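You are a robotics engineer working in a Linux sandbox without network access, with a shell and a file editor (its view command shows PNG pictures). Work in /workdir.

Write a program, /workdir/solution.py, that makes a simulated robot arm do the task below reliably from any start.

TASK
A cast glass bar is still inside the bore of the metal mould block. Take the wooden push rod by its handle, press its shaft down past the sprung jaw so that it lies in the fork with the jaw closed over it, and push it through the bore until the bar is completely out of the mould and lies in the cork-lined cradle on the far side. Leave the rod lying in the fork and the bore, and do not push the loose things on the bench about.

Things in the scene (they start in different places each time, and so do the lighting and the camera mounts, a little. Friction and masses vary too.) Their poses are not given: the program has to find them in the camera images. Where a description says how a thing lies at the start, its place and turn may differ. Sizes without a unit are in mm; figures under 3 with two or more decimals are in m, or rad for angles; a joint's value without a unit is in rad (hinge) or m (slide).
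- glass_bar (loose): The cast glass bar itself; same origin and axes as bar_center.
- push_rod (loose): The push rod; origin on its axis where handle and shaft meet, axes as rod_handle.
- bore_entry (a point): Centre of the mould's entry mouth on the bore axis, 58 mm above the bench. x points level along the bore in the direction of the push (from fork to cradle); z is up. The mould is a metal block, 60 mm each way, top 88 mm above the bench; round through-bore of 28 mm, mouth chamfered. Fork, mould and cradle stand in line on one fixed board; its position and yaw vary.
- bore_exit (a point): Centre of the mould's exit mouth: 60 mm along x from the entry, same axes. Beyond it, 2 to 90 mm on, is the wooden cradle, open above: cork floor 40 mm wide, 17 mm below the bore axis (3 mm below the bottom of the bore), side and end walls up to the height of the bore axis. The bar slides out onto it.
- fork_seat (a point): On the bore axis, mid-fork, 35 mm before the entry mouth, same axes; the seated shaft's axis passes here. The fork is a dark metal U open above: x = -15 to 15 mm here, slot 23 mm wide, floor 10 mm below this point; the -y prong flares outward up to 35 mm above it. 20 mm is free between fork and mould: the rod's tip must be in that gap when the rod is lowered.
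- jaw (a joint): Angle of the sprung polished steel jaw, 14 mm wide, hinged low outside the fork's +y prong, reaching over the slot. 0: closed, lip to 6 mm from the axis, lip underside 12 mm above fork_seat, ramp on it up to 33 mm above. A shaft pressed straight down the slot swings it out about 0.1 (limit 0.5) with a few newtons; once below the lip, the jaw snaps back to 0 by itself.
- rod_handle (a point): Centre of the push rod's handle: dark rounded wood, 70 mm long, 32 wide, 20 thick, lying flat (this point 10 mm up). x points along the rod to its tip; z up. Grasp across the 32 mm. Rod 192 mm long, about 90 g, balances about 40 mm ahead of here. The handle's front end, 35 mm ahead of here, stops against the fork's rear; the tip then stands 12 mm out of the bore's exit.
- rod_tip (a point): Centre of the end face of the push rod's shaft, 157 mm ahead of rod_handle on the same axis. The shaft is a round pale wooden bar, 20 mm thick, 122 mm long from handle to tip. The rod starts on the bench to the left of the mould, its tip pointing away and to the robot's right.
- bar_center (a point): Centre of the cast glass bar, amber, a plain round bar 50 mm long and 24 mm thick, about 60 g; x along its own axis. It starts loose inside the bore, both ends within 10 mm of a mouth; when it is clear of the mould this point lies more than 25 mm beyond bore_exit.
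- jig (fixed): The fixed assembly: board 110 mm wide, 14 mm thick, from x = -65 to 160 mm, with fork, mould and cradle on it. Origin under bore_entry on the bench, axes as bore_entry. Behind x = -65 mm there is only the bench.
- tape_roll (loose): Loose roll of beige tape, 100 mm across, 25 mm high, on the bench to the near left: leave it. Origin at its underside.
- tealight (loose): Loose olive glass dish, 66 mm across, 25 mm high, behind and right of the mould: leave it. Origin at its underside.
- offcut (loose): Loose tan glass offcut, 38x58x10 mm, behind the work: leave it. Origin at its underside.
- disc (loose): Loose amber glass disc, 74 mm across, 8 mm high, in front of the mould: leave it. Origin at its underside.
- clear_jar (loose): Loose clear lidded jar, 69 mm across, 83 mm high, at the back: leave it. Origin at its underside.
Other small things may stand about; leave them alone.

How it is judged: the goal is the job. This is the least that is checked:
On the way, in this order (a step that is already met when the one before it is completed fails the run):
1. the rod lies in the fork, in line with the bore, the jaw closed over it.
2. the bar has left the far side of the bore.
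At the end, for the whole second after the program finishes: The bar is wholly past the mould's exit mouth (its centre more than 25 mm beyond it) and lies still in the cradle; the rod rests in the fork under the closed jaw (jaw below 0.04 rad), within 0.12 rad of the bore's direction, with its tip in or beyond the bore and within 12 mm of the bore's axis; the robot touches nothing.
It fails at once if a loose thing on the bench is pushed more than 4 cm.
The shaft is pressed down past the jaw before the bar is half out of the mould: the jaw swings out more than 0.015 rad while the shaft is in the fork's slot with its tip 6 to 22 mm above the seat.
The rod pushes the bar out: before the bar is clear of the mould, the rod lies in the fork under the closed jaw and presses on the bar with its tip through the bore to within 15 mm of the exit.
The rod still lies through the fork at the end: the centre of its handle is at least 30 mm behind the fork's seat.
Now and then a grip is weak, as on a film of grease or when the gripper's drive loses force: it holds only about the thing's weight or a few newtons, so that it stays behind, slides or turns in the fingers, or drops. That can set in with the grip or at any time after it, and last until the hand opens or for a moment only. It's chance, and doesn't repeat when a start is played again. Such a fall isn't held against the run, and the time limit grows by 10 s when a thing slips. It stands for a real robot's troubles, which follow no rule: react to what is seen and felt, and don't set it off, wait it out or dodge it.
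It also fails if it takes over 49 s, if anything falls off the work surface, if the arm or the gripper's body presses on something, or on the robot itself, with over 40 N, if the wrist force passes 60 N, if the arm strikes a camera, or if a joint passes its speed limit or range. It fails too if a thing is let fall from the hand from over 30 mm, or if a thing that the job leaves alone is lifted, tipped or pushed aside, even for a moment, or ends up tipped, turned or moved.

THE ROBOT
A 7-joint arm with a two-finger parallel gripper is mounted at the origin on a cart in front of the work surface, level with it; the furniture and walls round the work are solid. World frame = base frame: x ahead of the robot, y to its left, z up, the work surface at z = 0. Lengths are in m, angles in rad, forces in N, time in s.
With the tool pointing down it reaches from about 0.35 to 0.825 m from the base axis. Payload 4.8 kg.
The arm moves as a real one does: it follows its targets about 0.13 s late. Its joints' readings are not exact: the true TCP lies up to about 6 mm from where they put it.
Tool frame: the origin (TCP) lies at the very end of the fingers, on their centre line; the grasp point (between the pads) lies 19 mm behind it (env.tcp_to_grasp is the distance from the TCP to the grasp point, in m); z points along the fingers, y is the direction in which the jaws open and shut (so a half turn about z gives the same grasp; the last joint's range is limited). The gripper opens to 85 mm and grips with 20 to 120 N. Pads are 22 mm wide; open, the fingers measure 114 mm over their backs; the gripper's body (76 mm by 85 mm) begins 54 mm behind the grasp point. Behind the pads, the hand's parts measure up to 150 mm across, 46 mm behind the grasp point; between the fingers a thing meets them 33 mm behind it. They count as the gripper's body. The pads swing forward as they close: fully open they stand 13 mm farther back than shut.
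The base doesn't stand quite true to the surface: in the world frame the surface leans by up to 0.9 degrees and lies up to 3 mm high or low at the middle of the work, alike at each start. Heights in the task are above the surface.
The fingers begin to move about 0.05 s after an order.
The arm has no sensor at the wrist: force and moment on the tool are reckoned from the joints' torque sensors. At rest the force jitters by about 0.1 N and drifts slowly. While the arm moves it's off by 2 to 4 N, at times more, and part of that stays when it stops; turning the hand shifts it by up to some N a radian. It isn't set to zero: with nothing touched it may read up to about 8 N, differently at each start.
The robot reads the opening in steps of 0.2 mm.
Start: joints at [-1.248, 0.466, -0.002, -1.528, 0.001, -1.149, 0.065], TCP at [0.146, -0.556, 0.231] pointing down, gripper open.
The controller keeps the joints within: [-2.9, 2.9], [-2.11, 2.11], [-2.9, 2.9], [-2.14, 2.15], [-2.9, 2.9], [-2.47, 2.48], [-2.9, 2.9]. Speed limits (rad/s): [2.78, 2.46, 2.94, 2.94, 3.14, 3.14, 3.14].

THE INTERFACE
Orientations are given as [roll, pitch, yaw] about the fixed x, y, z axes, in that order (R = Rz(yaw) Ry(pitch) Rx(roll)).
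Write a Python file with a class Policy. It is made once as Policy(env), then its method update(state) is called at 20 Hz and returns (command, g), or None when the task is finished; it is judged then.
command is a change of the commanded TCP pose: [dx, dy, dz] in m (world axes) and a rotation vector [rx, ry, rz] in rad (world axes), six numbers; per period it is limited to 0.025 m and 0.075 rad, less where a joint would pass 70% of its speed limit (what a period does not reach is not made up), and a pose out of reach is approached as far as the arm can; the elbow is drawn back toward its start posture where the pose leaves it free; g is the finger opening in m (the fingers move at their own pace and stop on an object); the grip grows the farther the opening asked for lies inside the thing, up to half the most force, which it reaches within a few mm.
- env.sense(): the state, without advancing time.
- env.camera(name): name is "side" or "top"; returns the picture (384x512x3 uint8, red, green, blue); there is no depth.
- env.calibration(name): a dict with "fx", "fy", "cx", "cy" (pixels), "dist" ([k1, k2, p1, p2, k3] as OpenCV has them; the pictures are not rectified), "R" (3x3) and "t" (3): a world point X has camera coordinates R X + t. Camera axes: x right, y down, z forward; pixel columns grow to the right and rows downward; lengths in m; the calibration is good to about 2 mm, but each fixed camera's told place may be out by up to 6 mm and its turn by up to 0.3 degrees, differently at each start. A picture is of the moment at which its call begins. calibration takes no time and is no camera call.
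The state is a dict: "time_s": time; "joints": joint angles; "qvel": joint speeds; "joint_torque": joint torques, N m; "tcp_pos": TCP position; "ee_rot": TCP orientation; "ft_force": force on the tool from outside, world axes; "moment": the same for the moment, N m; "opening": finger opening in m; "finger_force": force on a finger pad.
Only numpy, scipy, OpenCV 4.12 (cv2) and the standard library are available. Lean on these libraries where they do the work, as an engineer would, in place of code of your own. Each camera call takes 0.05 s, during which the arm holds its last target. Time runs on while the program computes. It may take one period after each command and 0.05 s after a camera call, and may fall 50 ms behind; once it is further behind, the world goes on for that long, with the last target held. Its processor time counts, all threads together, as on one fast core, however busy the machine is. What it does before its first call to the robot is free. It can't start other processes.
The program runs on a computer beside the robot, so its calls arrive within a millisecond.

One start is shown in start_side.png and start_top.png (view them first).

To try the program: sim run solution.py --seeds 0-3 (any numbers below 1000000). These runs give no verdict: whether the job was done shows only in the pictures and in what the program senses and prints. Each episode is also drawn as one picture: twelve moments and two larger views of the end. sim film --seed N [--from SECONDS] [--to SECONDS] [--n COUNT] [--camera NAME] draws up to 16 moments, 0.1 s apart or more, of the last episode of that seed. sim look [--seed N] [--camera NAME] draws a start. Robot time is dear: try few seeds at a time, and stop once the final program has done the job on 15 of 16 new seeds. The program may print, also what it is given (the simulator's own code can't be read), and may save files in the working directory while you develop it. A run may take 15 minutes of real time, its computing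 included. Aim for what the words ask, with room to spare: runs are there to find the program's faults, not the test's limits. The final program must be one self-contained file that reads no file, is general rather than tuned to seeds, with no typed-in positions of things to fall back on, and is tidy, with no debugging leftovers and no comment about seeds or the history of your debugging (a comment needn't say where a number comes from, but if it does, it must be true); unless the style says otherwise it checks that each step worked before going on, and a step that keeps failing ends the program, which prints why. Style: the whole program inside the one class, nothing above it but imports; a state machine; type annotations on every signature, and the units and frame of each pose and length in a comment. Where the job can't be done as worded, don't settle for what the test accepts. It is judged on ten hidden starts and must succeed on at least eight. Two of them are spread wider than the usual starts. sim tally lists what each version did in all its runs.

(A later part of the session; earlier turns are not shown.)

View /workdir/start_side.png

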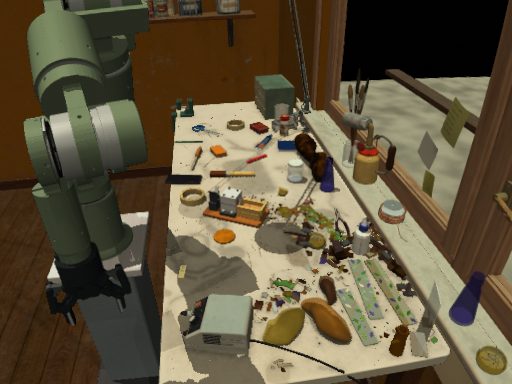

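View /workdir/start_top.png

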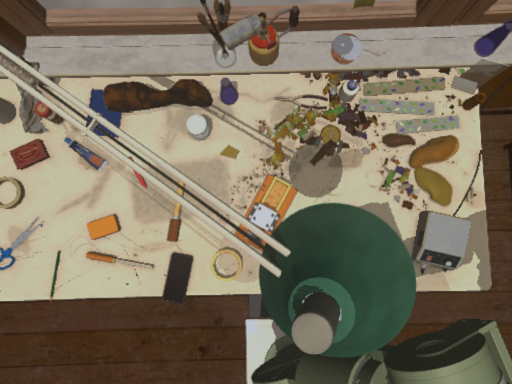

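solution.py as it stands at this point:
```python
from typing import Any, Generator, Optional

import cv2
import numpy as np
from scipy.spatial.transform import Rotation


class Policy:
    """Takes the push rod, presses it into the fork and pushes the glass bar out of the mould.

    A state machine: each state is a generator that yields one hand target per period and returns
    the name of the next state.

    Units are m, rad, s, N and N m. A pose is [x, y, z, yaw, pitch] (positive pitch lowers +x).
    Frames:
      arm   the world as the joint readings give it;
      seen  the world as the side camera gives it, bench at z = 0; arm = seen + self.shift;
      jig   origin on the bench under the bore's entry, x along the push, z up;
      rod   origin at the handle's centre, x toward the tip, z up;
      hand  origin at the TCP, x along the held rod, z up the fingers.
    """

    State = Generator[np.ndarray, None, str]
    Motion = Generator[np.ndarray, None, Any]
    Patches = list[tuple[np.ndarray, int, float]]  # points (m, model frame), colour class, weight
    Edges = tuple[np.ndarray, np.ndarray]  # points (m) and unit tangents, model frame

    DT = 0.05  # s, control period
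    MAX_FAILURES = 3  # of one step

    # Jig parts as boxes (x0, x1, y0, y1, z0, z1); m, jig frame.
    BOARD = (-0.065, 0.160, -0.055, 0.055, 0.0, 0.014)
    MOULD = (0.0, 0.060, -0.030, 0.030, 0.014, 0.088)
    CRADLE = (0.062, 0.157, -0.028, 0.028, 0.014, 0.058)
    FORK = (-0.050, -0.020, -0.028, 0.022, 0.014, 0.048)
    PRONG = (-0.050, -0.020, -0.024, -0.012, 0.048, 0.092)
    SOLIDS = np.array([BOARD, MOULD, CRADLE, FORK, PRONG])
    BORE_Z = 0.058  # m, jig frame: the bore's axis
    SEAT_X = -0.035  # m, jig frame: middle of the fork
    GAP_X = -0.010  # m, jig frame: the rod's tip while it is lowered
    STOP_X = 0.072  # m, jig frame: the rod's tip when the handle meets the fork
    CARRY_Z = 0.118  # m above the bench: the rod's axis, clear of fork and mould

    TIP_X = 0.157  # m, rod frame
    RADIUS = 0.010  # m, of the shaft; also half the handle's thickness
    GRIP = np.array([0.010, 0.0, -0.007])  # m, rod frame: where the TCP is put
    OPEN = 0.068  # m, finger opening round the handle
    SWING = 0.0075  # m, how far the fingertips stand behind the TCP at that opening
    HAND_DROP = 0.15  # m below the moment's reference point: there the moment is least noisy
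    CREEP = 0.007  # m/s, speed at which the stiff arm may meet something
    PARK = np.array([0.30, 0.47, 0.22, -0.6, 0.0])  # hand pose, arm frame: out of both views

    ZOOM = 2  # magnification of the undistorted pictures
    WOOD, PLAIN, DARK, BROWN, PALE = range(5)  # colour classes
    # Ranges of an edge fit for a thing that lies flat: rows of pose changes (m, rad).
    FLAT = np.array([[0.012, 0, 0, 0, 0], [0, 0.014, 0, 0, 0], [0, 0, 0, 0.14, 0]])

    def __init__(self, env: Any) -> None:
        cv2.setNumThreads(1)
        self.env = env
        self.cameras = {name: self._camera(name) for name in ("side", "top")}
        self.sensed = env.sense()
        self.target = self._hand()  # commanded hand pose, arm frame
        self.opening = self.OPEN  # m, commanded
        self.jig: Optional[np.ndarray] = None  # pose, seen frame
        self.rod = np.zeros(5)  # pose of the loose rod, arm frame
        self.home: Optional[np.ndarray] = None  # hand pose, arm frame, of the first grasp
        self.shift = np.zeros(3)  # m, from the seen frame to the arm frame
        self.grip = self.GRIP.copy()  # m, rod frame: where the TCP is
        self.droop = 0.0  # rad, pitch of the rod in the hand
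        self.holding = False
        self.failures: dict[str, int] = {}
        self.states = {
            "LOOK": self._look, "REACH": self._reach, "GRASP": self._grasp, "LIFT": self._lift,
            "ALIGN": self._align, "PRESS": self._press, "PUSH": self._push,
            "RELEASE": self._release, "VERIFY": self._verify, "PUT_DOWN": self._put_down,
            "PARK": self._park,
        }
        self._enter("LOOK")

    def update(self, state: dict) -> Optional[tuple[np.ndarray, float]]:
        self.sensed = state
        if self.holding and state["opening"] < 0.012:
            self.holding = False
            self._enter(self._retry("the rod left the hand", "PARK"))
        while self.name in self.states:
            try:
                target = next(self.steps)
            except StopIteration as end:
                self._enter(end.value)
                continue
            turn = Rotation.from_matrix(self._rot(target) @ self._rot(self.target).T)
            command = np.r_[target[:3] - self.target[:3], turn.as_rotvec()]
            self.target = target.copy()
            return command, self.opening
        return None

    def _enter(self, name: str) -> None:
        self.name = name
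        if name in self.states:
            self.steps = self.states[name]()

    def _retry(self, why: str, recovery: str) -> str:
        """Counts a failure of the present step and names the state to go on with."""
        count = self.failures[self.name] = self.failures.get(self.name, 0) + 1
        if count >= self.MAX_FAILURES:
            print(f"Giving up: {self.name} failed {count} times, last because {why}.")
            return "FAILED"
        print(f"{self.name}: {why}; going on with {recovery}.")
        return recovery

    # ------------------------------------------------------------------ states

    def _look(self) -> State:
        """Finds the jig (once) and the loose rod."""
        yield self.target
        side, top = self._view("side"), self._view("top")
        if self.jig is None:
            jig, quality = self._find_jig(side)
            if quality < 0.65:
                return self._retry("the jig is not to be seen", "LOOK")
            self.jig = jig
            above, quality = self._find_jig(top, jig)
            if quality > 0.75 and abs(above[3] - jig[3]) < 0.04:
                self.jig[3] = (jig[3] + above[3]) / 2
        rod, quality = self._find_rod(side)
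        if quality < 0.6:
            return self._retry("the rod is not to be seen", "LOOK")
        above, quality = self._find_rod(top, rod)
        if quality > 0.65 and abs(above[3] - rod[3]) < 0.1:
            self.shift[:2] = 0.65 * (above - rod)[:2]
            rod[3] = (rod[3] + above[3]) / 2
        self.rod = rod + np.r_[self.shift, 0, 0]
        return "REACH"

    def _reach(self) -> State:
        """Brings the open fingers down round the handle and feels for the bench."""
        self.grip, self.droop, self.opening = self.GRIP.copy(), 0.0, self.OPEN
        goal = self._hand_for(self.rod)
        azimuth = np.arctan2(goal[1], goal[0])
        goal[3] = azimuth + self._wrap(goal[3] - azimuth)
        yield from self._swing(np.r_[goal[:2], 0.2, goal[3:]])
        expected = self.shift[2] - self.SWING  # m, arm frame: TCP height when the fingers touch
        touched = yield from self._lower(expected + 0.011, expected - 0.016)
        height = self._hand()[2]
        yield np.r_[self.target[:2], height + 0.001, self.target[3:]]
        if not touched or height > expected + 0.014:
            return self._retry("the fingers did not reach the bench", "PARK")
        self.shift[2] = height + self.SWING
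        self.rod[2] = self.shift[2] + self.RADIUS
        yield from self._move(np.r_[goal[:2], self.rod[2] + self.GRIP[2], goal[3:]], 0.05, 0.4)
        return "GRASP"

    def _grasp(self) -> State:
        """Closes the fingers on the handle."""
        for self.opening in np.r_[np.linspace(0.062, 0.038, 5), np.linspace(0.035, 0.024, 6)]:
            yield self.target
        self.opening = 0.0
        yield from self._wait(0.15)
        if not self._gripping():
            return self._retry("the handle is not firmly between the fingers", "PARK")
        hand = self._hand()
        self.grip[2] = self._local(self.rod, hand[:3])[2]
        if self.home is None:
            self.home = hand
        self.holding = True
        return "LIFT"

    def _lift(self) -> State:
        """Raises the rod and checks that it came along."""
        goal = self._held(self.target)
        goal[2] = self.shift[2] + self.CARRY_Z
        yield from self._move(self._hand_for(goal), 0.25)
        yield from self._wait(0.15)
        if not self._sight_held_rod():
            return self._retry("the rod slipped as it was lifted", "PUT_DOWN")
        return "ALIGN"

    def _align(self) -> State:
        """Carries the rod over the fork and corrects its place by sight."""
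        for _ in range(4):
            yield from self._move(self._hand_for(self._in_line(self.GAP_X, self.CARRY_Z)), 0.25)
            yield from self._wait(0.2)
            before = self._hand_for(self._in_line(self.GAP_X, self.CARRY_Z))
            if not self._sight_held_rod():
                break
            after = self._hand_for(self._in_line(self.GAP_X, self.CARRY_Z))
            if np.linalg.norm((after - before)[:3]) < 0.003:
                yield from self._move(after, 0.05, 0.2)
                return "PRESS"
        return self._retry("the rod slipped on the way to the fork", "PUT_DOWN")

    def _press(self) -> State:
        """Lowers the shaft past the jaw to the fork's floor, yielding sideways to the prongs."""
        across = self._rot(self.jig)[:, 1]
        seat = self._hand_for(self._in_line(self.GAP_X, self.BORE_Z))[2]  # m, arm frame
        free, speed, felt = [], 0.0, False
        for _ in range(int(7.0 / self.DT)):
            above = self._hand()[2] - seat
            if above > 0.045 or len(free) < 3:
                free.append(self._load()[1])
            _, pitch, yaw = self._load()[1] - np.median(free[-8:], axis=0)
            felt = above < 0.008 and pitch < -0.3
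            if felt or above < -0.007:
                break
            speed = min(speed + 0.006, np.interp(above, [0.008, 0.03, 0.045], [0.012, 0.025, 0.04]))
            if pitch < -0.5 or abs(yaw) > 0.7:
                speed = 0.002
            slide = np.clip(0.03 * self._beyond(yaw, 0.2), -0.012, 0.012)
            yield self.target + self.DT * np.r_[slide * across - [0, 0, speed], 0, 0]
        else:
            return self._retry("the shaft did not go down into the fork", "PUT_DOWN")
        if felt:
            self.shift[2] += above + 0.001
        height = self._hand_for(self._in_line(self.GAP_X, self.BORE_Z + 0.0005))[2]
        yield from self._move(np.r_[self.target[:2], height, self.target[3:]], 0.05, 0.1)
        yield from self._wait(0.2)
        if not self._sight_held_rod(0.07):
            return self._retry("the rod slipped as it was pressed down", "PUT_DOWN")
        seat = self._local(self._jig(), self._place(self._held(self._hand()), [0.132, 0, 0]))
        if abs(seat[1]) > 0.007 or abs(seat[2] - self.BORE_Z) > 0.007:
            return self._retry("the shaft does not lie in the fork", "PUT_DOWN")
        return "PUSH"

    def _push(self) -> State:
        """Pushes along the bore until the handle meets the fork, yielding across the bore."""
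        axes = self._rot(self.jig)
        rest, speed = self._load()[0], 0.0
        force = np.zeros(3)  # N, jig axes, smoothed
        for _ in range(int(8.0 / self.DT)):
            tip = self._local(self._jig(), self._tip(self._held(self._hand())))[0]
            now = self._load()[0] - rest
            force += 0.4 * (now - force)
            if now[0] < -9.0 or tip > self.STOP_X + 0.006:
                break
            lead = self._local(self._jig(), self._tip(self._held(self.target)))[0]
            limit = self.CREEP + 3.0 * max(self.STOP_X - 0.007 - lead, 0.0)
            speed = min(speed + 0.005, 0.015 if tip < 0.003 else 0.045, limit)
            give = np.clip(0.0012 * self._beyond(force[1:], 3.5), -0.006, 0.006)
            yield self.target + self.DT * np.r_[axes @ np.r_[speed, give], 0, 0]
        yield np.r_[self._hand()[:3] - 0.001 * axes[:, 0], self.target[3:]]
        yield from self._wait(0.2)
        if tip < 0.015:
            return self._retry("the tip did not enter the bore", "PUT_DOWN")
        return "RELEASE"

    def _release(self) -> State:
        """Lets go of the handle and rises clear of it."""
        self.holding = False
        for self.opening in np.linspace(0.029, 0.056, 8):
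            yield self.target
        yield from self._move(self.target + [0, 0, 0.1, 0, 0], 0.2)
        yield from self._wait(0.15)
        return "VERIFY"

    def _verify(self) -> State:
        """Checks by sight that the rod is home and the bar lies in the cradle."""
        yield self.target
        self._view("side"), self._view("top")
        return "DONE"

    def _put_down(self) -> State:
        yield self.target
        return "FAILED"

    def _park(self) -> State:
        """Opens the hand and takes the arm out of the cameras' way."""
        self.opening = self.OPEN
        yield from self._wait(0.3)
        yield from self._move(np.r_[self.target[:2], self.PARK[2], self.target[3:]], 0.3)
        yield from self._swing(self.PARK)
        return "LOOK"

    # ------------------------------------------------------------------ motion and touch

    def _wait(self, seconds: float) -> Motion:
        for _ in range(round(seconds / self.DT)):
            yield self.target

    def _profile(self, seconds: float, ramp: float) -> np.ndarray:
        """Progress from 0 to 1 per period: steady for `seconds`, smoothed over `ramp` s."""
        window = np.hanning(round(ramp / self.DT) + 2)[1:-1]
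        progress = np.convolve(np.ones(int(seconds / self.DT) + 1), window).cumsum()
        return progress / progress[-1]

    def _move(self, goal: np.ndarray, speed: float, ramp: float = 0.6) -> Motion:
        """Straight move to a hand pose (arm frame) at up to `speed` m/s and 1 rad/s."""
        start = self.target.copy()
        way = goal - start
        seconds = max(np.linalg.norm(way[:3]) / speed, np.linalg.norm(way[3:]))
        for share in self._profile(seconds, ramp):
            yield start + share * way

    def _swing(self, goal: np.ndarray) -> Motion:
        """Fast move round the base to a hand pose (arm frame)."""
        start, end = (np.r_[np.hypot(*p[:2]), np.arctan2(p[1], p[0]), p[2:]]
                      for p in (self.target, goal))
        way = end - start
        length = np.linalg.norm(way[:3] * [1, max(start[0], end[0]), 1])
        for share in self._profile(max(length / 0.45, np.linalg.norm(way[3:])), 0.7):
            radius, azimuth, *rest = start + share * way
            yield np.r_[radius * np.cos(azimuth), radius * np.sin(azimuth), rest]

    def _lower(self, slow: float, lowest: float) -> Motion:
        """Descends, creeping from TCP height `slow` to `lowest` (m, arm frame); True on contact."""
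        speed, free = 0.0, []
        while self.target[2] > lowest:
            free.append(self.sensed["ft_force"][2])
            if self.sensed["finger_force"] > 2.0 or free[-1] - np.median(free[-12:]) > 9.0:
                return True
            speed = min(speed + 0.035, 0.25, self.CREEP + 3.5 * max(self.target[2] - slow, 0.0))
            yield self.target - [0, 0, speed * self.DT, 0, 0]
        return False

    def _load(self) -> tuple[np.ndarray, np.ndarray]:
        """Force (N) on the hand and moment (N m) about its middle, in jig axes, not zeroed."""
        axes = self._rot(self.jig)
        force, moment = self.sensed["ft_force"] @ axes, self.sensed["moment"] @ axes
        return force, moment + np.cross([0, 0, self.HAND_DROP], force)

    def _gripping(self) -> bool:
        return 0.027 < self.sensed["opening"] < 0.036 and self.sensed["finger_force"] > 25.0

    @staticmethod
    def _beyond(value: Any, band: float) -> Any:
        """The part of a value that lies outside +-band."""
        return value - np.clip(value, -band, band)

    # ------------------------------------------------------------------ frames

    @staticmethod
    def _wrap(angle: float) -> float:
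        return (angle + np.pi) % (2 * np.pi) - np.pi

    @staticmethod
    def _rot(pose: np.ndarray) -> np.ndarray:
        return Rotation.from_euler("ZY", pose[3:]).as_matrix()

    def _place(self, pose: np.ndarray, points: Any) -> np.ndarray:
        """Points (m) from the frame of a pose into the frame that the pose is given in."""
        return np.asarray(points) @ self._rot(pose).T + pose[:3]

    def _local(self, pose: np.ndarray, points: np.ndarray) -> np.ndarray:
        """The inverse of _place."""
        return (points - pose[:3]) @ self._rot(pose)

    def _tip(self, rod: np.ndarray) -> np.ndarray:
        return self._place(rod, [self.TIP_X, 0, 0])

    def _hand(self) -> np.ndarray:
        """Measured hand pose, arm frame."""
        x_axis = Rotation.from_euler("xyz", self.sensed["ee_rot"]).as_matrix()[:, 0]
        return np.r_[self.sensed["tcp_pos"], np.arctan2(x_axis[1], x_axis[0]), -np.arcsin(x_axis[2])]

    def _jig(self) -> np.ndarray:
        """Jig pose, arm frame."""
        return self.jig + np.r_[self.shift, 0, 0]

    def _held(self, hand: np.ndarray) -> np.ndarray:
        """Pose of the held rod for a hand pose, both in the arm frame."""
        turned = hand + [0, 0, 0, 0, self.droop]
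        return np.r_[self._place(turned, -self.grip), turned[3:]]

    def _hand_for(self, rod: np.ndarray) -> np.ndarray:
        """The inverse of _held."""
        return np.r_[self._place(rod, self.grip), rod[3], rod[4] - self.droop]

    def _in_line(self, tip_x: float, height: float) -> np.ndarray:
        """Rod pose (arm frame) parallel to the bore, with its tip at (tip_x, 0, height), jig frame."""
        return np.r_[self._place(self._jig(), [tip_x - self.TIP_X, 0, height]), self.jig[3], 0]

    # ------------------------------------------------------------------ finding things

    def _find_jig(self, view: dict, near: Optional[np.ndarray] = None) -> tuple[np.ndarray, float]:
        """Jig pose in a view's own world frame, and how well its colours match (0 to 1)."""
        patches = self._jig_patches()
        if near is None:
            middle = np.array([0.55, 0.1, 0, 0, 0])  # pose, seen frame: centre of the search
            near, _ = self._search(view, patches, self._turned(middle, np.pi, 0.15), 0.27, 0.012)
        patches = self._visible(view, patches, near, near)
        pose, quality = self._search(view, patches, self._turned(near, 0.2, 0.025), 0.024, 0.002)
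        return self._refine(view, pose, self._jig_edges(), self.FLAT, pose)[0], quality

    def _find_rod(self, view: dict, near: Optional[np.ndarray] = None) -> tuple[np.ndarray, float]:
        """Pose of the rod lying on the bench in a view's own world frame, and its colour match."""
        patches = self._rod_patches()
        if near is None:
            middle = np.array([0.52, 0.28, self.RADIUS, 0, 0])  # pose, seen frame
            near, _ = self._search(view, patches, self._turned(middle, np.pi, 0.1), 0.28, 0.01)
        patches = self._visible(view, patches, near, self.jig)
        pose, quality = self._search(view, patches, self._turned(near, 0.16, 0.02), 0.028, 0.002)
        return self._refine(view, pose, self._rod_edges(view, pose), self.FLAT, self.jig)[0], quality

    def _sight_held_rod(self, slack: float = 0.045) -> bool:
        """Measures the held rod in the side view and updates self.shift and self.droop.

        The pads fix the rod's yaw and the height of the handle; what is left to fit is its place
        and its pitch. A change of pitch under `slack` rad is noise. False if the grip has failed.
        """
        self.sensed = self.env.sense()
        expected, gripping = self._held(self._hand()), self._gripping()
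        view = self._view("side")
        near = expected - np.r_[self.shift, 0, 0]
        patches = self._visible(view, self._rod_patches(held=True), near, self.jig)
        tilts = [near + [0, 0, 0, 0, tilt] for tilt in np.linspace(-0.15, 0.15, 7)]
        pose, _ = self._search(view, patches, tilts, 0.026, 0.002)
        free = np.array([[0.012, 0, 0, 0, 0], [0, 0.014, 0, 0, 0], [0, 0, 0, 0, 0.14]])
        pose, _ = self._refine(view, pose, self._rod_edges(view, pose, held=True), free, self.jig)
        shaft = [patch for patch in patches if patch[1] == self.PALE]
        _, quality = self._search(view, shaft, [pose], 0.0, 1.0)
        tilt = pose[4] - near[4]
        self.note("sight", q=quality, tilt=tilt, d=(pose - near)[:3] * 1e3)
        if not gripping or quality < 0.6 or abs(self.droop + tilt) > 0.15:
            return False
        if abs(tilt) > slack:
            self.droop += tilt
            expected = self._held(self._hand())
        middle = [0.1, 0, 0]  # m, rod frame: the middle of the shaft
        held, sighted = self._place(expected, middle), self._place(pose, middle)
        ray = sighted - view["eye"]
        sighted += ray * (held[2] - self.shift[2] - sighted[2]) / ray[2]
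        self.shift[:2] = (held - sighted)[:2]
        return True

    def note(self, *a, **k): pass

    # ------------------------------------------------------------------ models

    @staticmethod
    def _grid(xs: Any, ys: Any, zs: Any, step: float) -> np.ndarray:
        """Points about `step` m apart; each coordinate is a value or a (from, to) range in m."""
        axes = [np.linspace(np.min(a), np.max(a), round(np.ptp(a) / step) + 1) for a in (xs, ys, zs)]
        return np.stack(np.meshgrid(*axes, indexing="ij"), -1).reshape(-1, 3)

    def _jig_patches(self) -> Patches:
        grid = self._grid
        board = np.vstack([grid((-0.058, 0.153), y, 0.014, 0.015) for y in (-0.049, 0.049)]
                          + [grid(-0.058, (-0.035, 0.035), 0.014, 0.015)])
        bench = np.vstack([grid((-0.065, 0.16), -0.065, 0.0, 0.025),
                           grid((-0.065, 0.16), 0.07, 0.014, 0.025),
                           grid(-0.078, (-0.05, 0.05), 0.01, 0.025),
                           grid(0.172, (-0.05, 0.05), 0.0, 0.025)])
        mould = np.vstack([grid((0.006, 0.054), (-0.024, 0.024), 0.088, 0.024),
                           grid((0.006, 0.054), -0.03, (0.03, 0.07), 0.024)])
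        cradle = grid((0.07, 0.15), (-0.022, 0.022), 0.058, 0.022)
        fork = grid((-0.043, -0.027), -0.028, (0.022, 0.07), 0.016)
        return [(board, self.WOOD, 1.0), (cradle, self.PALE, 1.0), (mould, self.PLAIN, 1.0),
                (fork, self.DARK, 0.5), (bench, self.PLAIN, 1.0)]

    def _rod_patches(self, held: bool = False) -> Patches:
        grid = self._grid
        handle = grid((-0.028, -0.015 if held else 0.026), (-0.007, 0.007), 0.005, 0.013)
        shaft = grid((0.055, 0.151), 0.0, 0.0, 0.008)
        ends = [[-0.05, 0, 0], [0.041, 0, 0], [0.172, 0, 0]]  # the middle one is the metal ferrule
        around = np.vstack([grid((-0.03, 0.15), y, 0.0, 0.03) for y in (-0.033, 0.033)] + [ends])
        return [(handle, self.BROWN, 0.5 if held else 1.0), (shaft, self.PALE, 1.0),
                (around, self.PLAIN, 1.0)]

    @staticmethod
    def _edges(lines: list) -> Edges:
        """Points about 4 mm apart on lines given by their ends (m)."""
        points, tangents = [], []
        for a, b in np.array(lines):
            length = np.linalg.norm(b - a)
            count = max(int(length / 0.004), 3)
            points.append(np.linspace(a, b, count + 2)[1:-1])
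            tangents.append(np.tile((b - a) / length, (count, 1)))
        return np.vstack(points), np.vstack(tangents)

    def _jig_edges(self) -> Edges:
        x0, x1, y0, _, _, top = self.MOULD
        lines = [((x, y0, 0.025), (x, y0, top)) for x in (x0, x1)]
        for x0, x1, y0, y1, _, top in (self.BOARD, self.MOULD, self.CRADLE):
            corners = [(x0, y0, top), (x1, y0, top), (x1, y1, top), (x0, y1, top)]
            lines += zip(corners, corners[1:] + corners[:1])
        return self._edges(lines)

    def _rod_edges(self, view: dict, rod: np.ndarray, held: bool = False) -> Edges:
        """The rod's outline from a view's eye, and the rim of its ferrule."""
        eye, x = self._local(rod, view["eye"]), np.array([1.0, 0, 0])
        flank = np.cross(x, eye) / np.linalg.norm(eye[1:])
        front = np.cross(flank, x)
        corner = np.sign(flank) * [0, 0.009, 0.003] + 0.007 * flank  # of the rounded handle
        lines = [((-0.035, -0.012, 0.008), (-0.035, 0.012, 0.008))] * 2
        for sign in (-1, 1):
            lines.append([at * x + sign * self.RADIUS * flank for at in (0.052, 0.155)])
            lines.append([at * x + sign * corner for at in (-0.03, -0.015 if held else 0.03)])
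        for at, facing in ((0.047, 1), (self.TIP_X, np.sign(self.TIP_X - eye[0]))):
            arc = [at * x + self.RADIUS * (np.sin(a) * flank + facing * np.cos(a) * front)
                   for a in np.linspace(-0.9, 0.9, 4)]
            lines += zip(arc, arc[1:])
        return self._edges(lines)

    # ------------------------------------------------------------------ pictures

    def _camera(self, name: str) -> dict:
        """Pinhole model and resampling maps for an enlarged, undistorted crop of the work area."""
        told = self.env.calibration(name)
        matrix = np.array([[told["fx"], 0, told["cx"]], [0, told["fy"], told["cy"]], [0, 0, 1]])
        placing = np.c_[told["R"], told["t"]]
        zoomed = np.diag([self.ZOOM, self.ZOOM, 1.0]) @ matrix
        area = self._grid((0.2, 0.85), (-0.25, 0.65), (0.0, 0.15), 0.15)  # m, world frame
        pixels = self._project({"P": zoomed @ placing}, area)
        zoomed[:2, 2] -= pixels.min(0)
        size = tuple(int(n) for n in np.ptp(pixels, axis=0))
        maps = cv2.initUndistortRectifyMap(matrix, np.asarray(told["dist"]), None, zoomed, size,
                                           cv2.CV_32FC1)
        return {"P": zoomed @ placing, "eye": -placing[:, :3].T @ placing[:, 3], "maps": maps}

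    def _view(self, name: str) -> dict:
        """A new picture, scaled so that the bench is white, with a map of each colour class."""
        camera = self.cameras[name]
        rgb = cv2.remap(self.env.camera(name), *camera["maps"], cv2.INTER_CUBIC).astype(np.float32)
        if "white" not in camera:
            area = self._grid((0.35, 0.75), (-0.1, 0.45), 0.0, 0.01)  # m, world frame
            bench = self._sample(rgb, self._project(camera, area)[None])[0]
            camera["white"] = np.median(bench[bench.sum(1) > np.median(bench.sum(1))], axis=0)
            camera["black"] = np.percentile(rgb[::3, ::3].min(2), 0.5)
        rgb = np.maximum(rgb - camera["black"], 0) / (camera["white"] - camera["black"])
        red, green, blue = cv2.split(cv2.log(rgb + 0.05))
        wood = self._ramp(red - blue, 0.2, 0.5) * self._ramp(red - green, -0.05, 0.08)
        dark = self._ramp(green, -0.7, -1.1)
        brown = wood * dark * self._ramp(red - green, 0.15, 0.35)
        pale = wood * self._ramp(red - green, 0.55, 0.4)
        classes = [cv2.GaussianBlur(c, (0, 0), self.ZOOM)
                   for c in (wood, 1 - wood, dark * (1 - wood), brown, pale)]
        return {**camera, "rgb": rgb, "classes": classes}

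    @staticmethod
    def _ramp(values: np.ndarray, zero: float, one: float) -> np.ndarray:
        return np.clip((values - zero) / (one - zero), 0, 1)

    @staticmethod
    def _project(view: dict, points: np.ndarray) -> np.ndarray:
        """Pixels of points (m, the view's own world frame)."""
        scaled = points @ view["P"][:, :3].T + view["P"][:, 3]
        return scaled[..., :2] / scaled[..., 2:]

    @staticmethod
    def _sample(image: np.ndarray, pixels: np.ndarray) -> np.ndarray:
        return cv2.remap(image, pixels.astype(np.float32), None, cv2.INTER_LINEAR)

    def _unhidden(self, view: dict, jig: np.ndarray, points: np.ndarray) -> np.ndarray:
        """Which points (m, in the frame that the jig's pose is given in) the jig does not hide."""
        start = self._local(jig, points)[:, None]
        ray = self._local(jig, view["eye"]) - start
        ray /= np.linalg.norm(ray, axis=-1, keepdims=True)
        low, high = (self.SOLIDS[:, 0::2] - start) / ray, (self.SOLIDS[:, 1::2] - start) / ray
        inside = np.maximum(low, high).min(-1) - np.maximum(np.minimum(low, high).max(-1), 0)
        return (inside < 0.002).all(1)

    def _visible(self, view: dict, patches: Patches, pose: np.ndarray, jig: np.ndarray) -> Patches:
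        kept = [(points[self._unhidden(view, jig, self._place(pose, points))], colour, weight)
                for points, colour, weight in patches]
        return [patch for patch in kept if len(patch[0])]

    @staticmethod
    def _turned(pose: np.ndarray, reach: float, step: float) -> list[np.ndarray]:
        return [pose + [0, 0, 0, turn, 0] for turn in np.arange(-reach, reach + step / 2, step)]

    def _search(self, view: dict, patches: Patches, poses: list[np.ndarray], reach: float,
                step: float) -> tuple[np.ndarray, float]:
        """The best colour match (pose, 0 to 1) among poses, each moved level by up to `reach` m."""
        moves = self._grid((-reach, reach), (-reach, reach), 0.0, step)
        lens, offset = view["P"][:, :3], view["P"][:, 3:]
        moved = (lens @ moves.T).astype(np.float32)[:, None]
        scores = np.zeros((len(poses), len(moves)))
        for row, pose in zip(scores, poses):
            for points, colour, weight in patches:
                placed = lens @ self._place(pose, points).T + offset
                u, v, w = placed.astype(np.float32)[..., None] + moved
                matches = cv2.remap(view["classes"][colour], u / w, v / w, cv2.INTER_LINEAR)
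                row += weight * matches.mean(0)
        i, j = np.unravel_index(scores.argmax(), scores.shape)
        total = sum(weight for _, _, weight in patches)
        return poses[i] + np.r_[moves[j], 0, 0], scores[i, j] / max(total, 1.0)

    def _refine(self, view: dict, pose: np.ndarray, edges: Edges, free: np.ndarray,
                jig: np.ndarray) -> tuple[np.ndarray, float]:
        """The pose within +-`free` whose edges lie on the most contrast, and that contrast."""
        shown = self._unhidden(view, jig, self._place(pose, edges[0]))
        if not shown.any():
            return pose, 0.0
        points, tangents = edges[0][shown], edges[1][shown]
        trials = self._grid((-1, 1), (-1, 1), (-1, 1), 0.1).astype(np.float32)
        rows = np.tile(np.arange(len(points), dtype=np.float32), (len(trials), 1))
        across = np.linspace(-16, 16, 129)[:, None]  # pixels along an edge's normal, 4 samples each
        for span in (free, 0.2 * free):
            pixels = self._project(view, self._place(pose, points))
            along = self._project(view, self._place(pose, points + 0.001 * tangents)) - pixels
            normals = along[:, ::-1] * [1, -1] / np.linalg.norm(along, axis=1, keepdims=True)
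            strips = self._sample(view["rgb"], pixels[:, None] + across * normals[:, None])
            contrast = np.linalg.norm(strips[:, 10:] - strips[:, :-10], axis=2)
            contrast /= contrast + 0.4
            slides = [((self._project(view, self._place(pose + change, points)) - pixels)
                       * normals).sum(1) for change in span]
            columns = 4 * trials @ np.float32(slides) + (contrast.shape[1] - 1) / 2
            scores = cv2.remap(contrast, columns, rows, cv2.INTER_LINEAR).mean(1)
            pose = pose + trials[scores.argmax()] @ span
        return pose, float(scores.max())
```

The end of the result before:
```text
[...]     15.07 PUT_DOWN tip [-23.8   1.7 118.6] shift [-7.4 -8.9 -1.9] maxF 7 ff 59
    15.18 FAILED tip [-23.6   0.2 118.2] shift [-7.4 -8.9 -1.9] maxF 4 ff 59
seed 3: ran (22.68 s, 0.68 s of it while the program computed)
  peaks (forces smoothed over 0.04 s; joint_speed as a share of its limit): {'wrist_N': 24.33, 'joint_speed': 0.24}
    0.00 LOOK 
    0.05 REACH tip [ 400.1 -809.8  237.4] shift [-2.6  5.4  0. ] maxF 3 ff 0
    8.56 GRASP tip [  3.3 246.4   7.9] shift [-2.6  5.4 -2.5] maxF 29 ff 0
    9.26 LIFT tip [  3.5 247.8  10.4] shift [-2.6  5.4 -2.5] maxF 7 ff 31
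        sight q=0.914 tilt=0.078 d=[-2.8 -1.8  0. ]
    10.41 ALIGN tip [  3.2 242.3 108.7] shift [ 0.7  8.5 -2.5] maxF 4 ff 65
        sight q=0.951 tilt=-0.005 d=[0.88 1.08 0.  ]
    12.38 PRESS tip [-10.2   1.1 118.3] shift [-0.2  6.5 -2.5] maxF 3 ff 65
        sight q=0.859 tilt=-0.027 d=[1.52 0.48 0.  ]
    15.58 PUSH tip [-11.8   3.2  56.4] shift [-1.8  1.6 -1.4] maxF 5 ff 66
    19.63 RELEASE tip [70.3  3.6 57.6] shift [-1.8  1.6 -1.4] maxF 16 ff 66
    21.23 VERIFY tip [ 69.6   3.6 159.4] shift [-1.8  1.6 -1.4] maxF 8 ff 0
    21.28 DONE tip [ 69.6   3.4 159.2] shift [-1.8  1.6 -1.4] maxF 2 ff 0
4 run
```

```bash
cd /workdir; cat > rp.py <<'E'
import pickle,cv2,numpy as np,sys
from solution import Policy
np.set_printoptions(precision=3,suppress=True,linewidth=200)
class Env:
    def __init__(s,k): s.d=pickle.load(open(f'data/run{k}.pkl','rb')); s.cur=s.d['pics'][0]
    def camera(s,n): return s.cur[3]
    def sense(s): return s.cur[2]
    def calibration(s,n): return s.d['cal'][n]
def draw(p,v,items,c,k=4,r=48):
    m=p._project(v,c).astype(int)-r
    o=cv2.warpAffine(np.clip(v['rgb'][...,::-1]*200,0,255).astype(np.uint8),np.array([[k,0,-k*m[0]],[0,k,-k*m[1]]],float),(2*r*k,2*r*k),flags=cv2.INTER_CUBIC)
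    for X in items:
        for u in (p._project(v,X)-m)*k: cv2.circle(o,tuple(np.round(u).astype(int)),1,(0,255,0),-1)
    return o
def tile(ims,n=5):
    ims=ims+[ims[0]*0]*(-len(ims)%n);cv2.imwrite('z.png',np.vstack([np.hstack(ims[i:i+n]) for i in range(0,len(ims),n)]))
if __name__=='__main__':
  ims=[]
  for k in sys.argv[1:]:
    e=Env(k);p=Policy(e);p._view('side');p.jig=e.d['jig']
    p.note=lambda *a,**kw:print(k,e.cur[1],kw)
    ref=p._refine
    def rf(view,pose,edges,free,jig):
        r=ref(view,pose,edges,free,jig);X=p._place(r[0],edges[0]);ims.append(draw(p,view,[X[p._unhidden(view,jig,X)]],p._place(r[0],[.07,0,0])));cv2.putText(ims[-1],k+e.cur[1],(5,20),0,.6,(0,0,255),2);return r
    p._refine=rf
    for pic in e.d['pics']:
        if pic[0]=='side' and pic[1] in('LIFT','ALIGN','PRESS'):
            e.cur=pic;p.shift=pic[4].copy();p.droop=0;p._sight_held_rod()
  tile(ims)
E
python3 rp.py 0 1 2 3 >/dev/null
```

View /workdir/z.png

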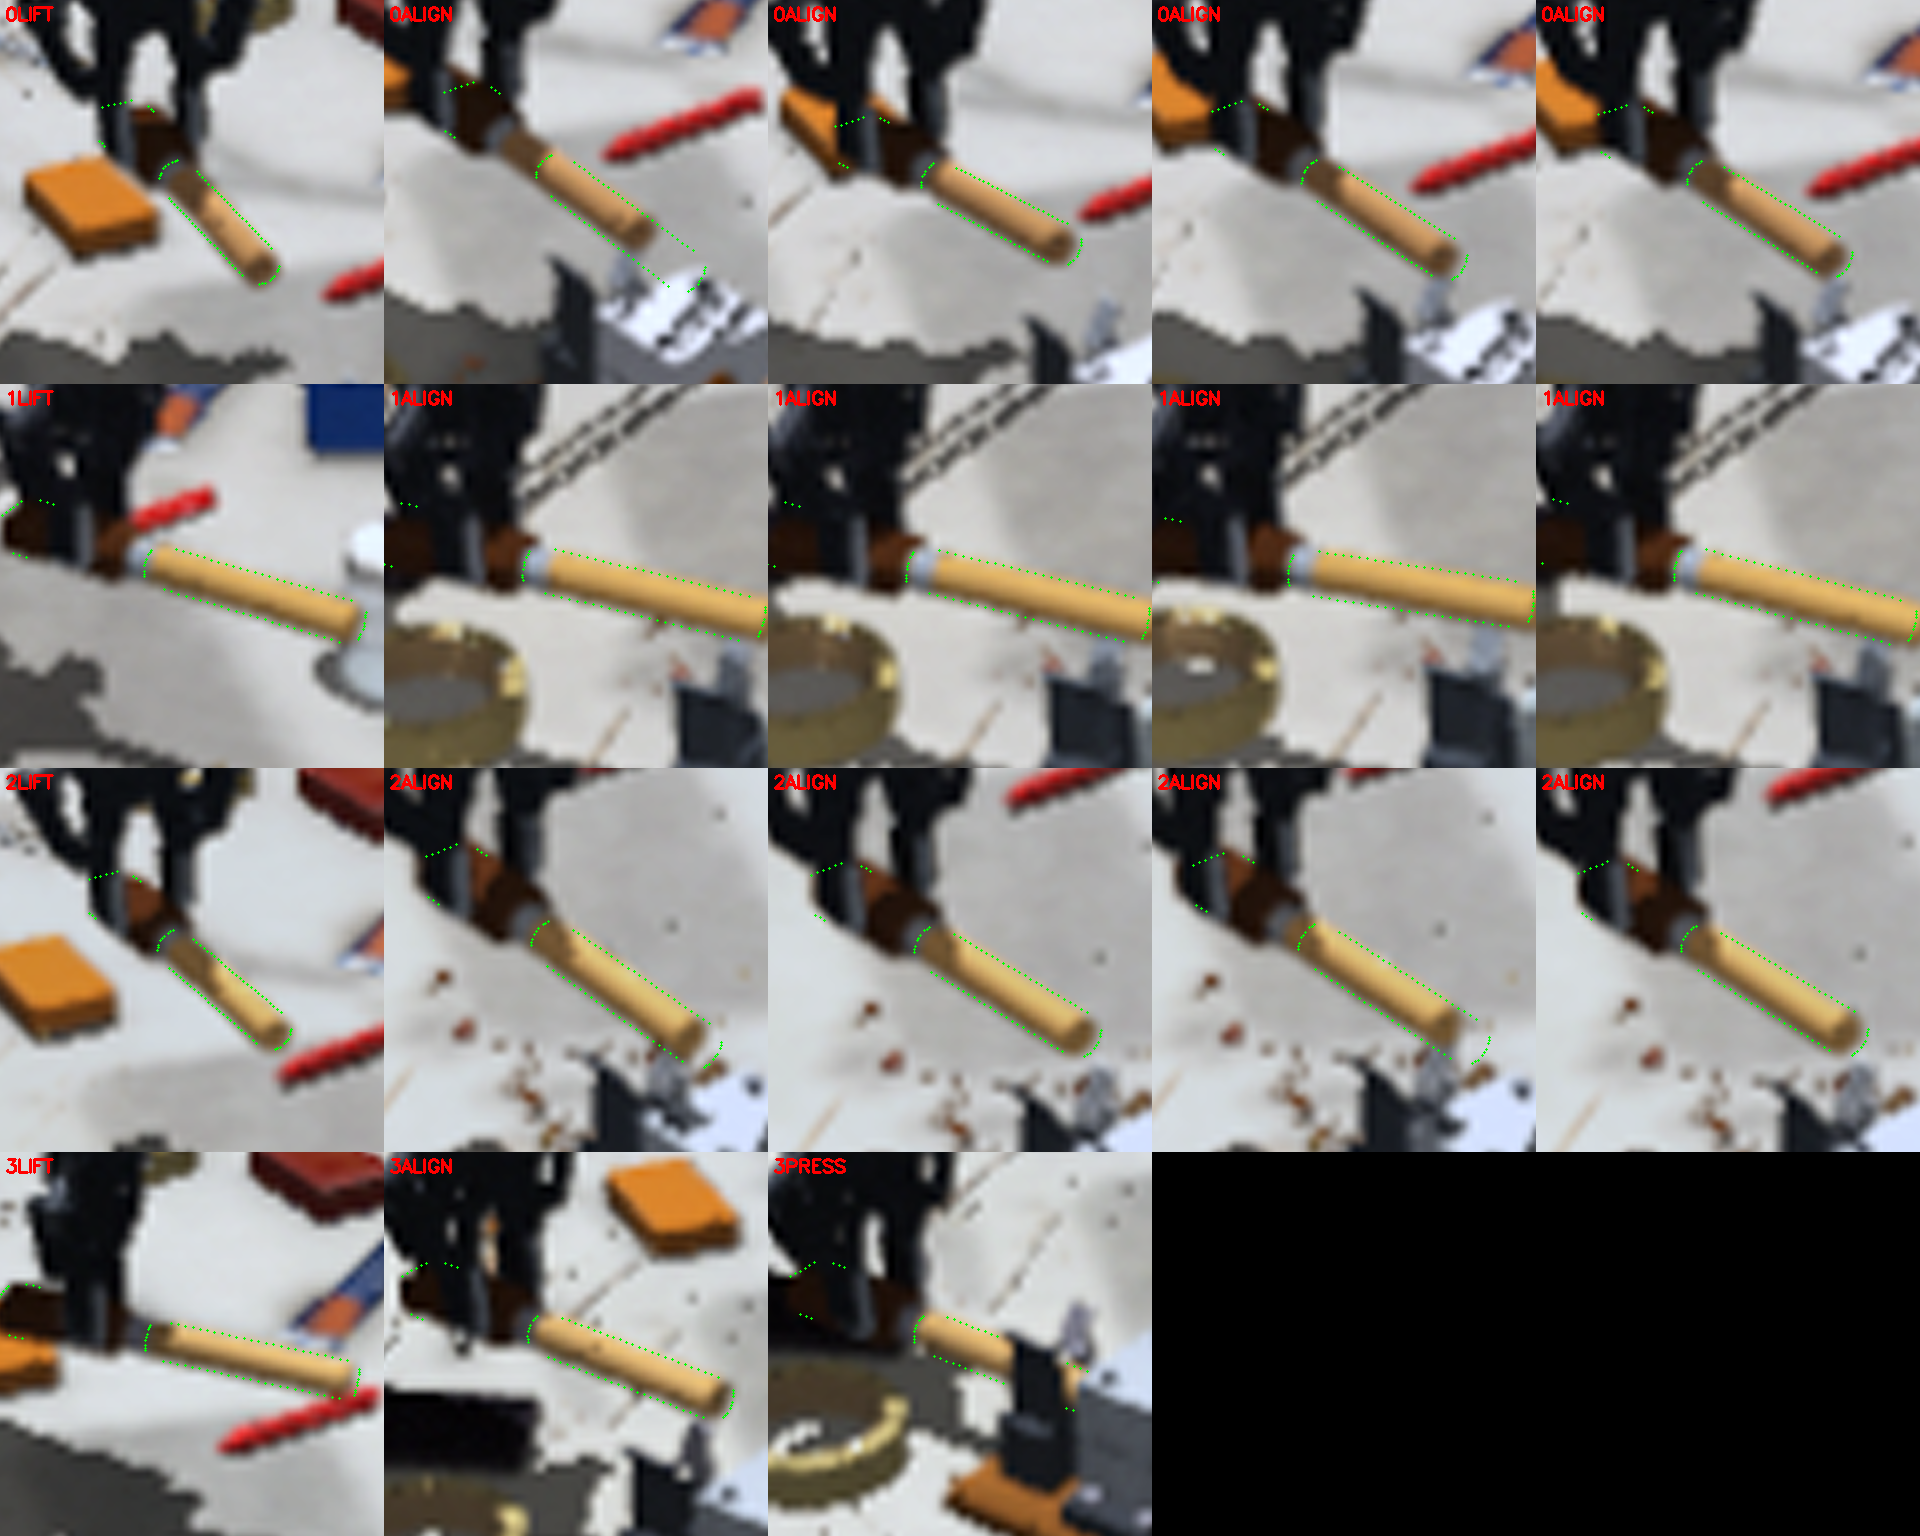

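```bash
cd /workdir; python3 - <<'E'
s=open('solution.py').read()
def rep(a,b,new):
    global s
    i=s.index(a);j=s.index(b,i);s=s[:i]+new+s[j:]
rep('    def _rod_edges','    # ------------------------------------------------------------------ pictures','''    def _rod_edges(self, view: dict, rod: np.ndarray, held: bool = False) -> Edges:
        """Outlines of the rod's wood from a view's eye, running anticlockwise in the picture."""
        eye, x = self._local(rod, view["eye"]), np.array([1.0, 0, 0])
        left = np.cross(eye, x) / np.linalg.norm(eye[1:])
        front = np.cross(x, left)
        corner = np.sign(left) * [0, 0.009, 0.003] + 0.007 * left  # of the rounded handle
        lines = []
        for sign in (-1, 1):
            lines.append([at * x + sign * self.RADIUS * left for at in (0.155, 0.052)[::sign]])
            if not held:
                lines.append([at * x + sign * corner for at in (0.03, -0.03)[::sign]])
        rear = [(-0.035, y, 0.008) for y in (0.012, -0.012)]
        lines += [] if held else [rear, rear]
        far = np.sign(self.TIP_X - eye[0])  # which half of the end face's rim is the outline
        for at, sign, half in ((0.035, 1, 1), (0.047, -1, 1), (self.TIP_X, 1, far)):
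            arc = [at * x + self.RADIUS * (np.sin(a) * left + half * np.cos(a) * front)
                   for a in sign * np.linspace(-0.9, 0.9, 4)]
            lines += zip(arc, arc[1:])
        return self._edges(lines)

''')
s=s.replace('''        return {**camera, "rgb": rgb, "classes": classes}''','''        warmth = 0.6 * np.clip(red - blue, 0, 1) - 0.6 * rgb[..., 2]  # high on wood, lit or shaded
        return {**camera, "rgb": rgb, "warmth": warmth, "classes": classes}''')
s=s.replace('''    def _refine(self, view: dict, pose: np.ndarray, edges: Edges, free: np.ndarray,
                jig: np.ndarray) -> tuple[np.ndarray, float]:
        """The pose within +-`free` whose edges lie on the most contrast, and that contrast."""
''','''    def _refine(self, view: dict, channel: str, pose: np.ndarray, edges: Edges, free: np.ndarray,
                jig: np.ndarray) -> tuple[np.ndarray, float]:
        """The pose within +-`free` whose edges lie on the most contrast, and that contrast.

        In "rgb" any step in colour counts; in "warmth" only a rise toward the inside.
        """
''')
rep('            strips = self._sample(view["rgb"]','            slides =','''            strips = self._sample(view[channel], pixels[:, None] + across * normals[:, None])
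            rise = strips[:, 10:] - strips[:, :-10]
            contrast = np.linalg.norm(rise, axis=2) if channel == "rgb" else np.maximum(rise, 0)
            contrast /= contrast + 0.4
''')
s=s.replace('self._refine(view, pose, self._jig_edges()','self._refine(view, "rgb", pose, self._jig_edges()').replace('self._refine(view, pose, self._rod_e','self._refine(view, "warmth", pose, self._rod_e')
s=s.replace('''        self.shift[:2] = (held - sighted)[:2]
''','''        self.shift[:2] = (held - sighted)[:2]
        self.note("   ->", shift=self.shift * 1e3)
''')
open('solution.py','w').write(s)
s=open('rp.py').read()
s=s.replace("rf(view,pose","rf(view,ch,pose").replace("ref(view,pose","ref(view,ch,pose").replace("p.shift=pic[4].copy();","p.shift=(pic[4] if pic[1]=='LIFT' else sh).copy();").replace("p._sight_held_rod()","p._sight_held_rod(1);sh=p.shift.copy() if pic[1]=='LIFT' else sh")
open('rp.py','w').write(s)
E
python3 rp.py 0 1 2 3
```

View /workdir/z.png

```text
0 LIFT {'q': np.float64(0.929527997970581), 'tilt': np.float64(0.00799999833106993), 'd': array([  4.4, -11.4,   0. ])}
0 LIFT {'shift': array([ 1.418,  7.076, -1.813])}
0 ALIGN {'q': np.float64(0.9384996891021729), 'tilt': np.float64(-0.03360000133514405), 'd': array([ 0.32, -7.2 ,  0.  ])}
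0 ALIGN {'shift': array([ 0.397,  8.04 , -1.813])}
0 ALIGN {'q': np.float64(0.9449946880340576), 'tilt': np.float64(-0.016800000250339522), 'd': array([ 1.04, -3.2 ,  0.  ])}
0 ALIGN {'shift': array([ 0.132,  6.96 , -1.813])}
0 ALIGN {'q': np.float64(0.9485036134719849), 'tilt': np.float64(-0.01119999974966049), 'd': array([ 1.68, -3.2 ,  0.  ])}
0 ALIGN {'shift': array([-0.492,  8.186, -1.813])}
0 ALIGN {'q': np.float64(0.9481935501098633), 'tilt': np.float64(-0.01680000025033951), 'd': array([ 1.04, -3.2 ,  0.  ])}
0 ALIGN {'shift': array([ 0.042,  7.13 , -1.813])}
1 LIFT {'q': np.float64(0.9663349390029907), 'tilt': np.float64(0.020000000000000004), 'd': array([-1.2, -0.2,  0. ])}
1 LIFT {'shift': array([-3.878, 14.614, -3.933])}
1 ALIGN {'q': np.float64(0.9794575572013855), 'tilt': np.float64(0.022800003170967108), 'd': array([2.32, 4.12, 0.  ])}
1 ALIGN {'shift': array([-5.93 , 14.132, -3.933])}
1 ALIGN {'q': np.float64(0.9790441989898682), 'tilt': np.float64(0.022800000041723254), 'd': array([2.56, 4.12, 0.  ])}
1 ALIGN {'shift': array([-6.151, 14.102, -3.933])}
1 ALIGN {'q': np.float64(0.9812758564949036), 'tilt': np.float64(0.019999999999999997), 'd': array([2.32, 3.84, 0.  ])}
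1 ALIGN {'shift': array([-6.033, 13.989, -3.933])}
1 ALIGN {'q': np.float64(0.9793764352798462), 'tilt': np.float64(0.020000000000000004), 'd': array([2.8, 4.4, 0. ])}
1 ALIGN {'shift': array([-6.402, 13.362, -3.933])}
2 LIFT {'q': np.float64(0.9212331175804138), 'tilt': np.float64(0.008400000125169756), 'd': array([ 6.64, -5.88,  0.  ])}
2 LIFT {'shift': array([-3.561, -1.575, -1.909])}
2 ALIGN {'q': np.float64(0.8897351026535034), 'tilt': np.float64(0.072400000333786), 'd': array([10.8, -5.2,  0. ])}
2 ALIGN {'shift': array([-12.714,  14.714,  -1.909])}
2 ALIGN {'q': np.float64(0.9731571674346924), 'tilt': np.float64(0.016399999499320972), 'd': array([ 3.6, -1.2,  0. ])}
2 ALIGN {'shift': array([-6.895,  2.331, -1.909])}
2 ALIGN {'q': np.float64(0.97390216588974), 'tilt': np.float64(0.021999999582767472), 'd': array([ 3.6, -1.2,  0. ])}
2 ALIGN {'shift': array([-6.775,  3.202, -1.909])}
2 ALIGN {'q': np.float64(0.973892092704773), 'tilt': np.float64(0.027599999457597717), 'd': array([3.6, 0.8, 0. ])}
2 ALIGN {'shift': array([-6.699,  2.161, -1.909])}
3 LIFT {'q': np.float64(0.9180596470832825), 'tilt': np.float64(0.08640000158548354), 'd': array([-3.52, -4.16,  0.  ])}
3 LIFT {'shift': array([ 3.685, 26.321, -2.481])}
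3 ALIGN {'q': np.float64(0.9540292024612427), 'tilt': np.float64(0.07800000041723251), 'd': array([ 4.4, 16.2,  0. ])}
3 ALIGN {'shift': array([-0.474, 24.166, -2.481])}
3 PRESS {'q': np.float64(0.8653045296669006), 'tilt': np.float64(0.02840000325441363), 'd': array([ 5.84, 13.28,  0.  ])}
3 PRESS {'shift': array([-2.136, 17.806, -2.481])}
```

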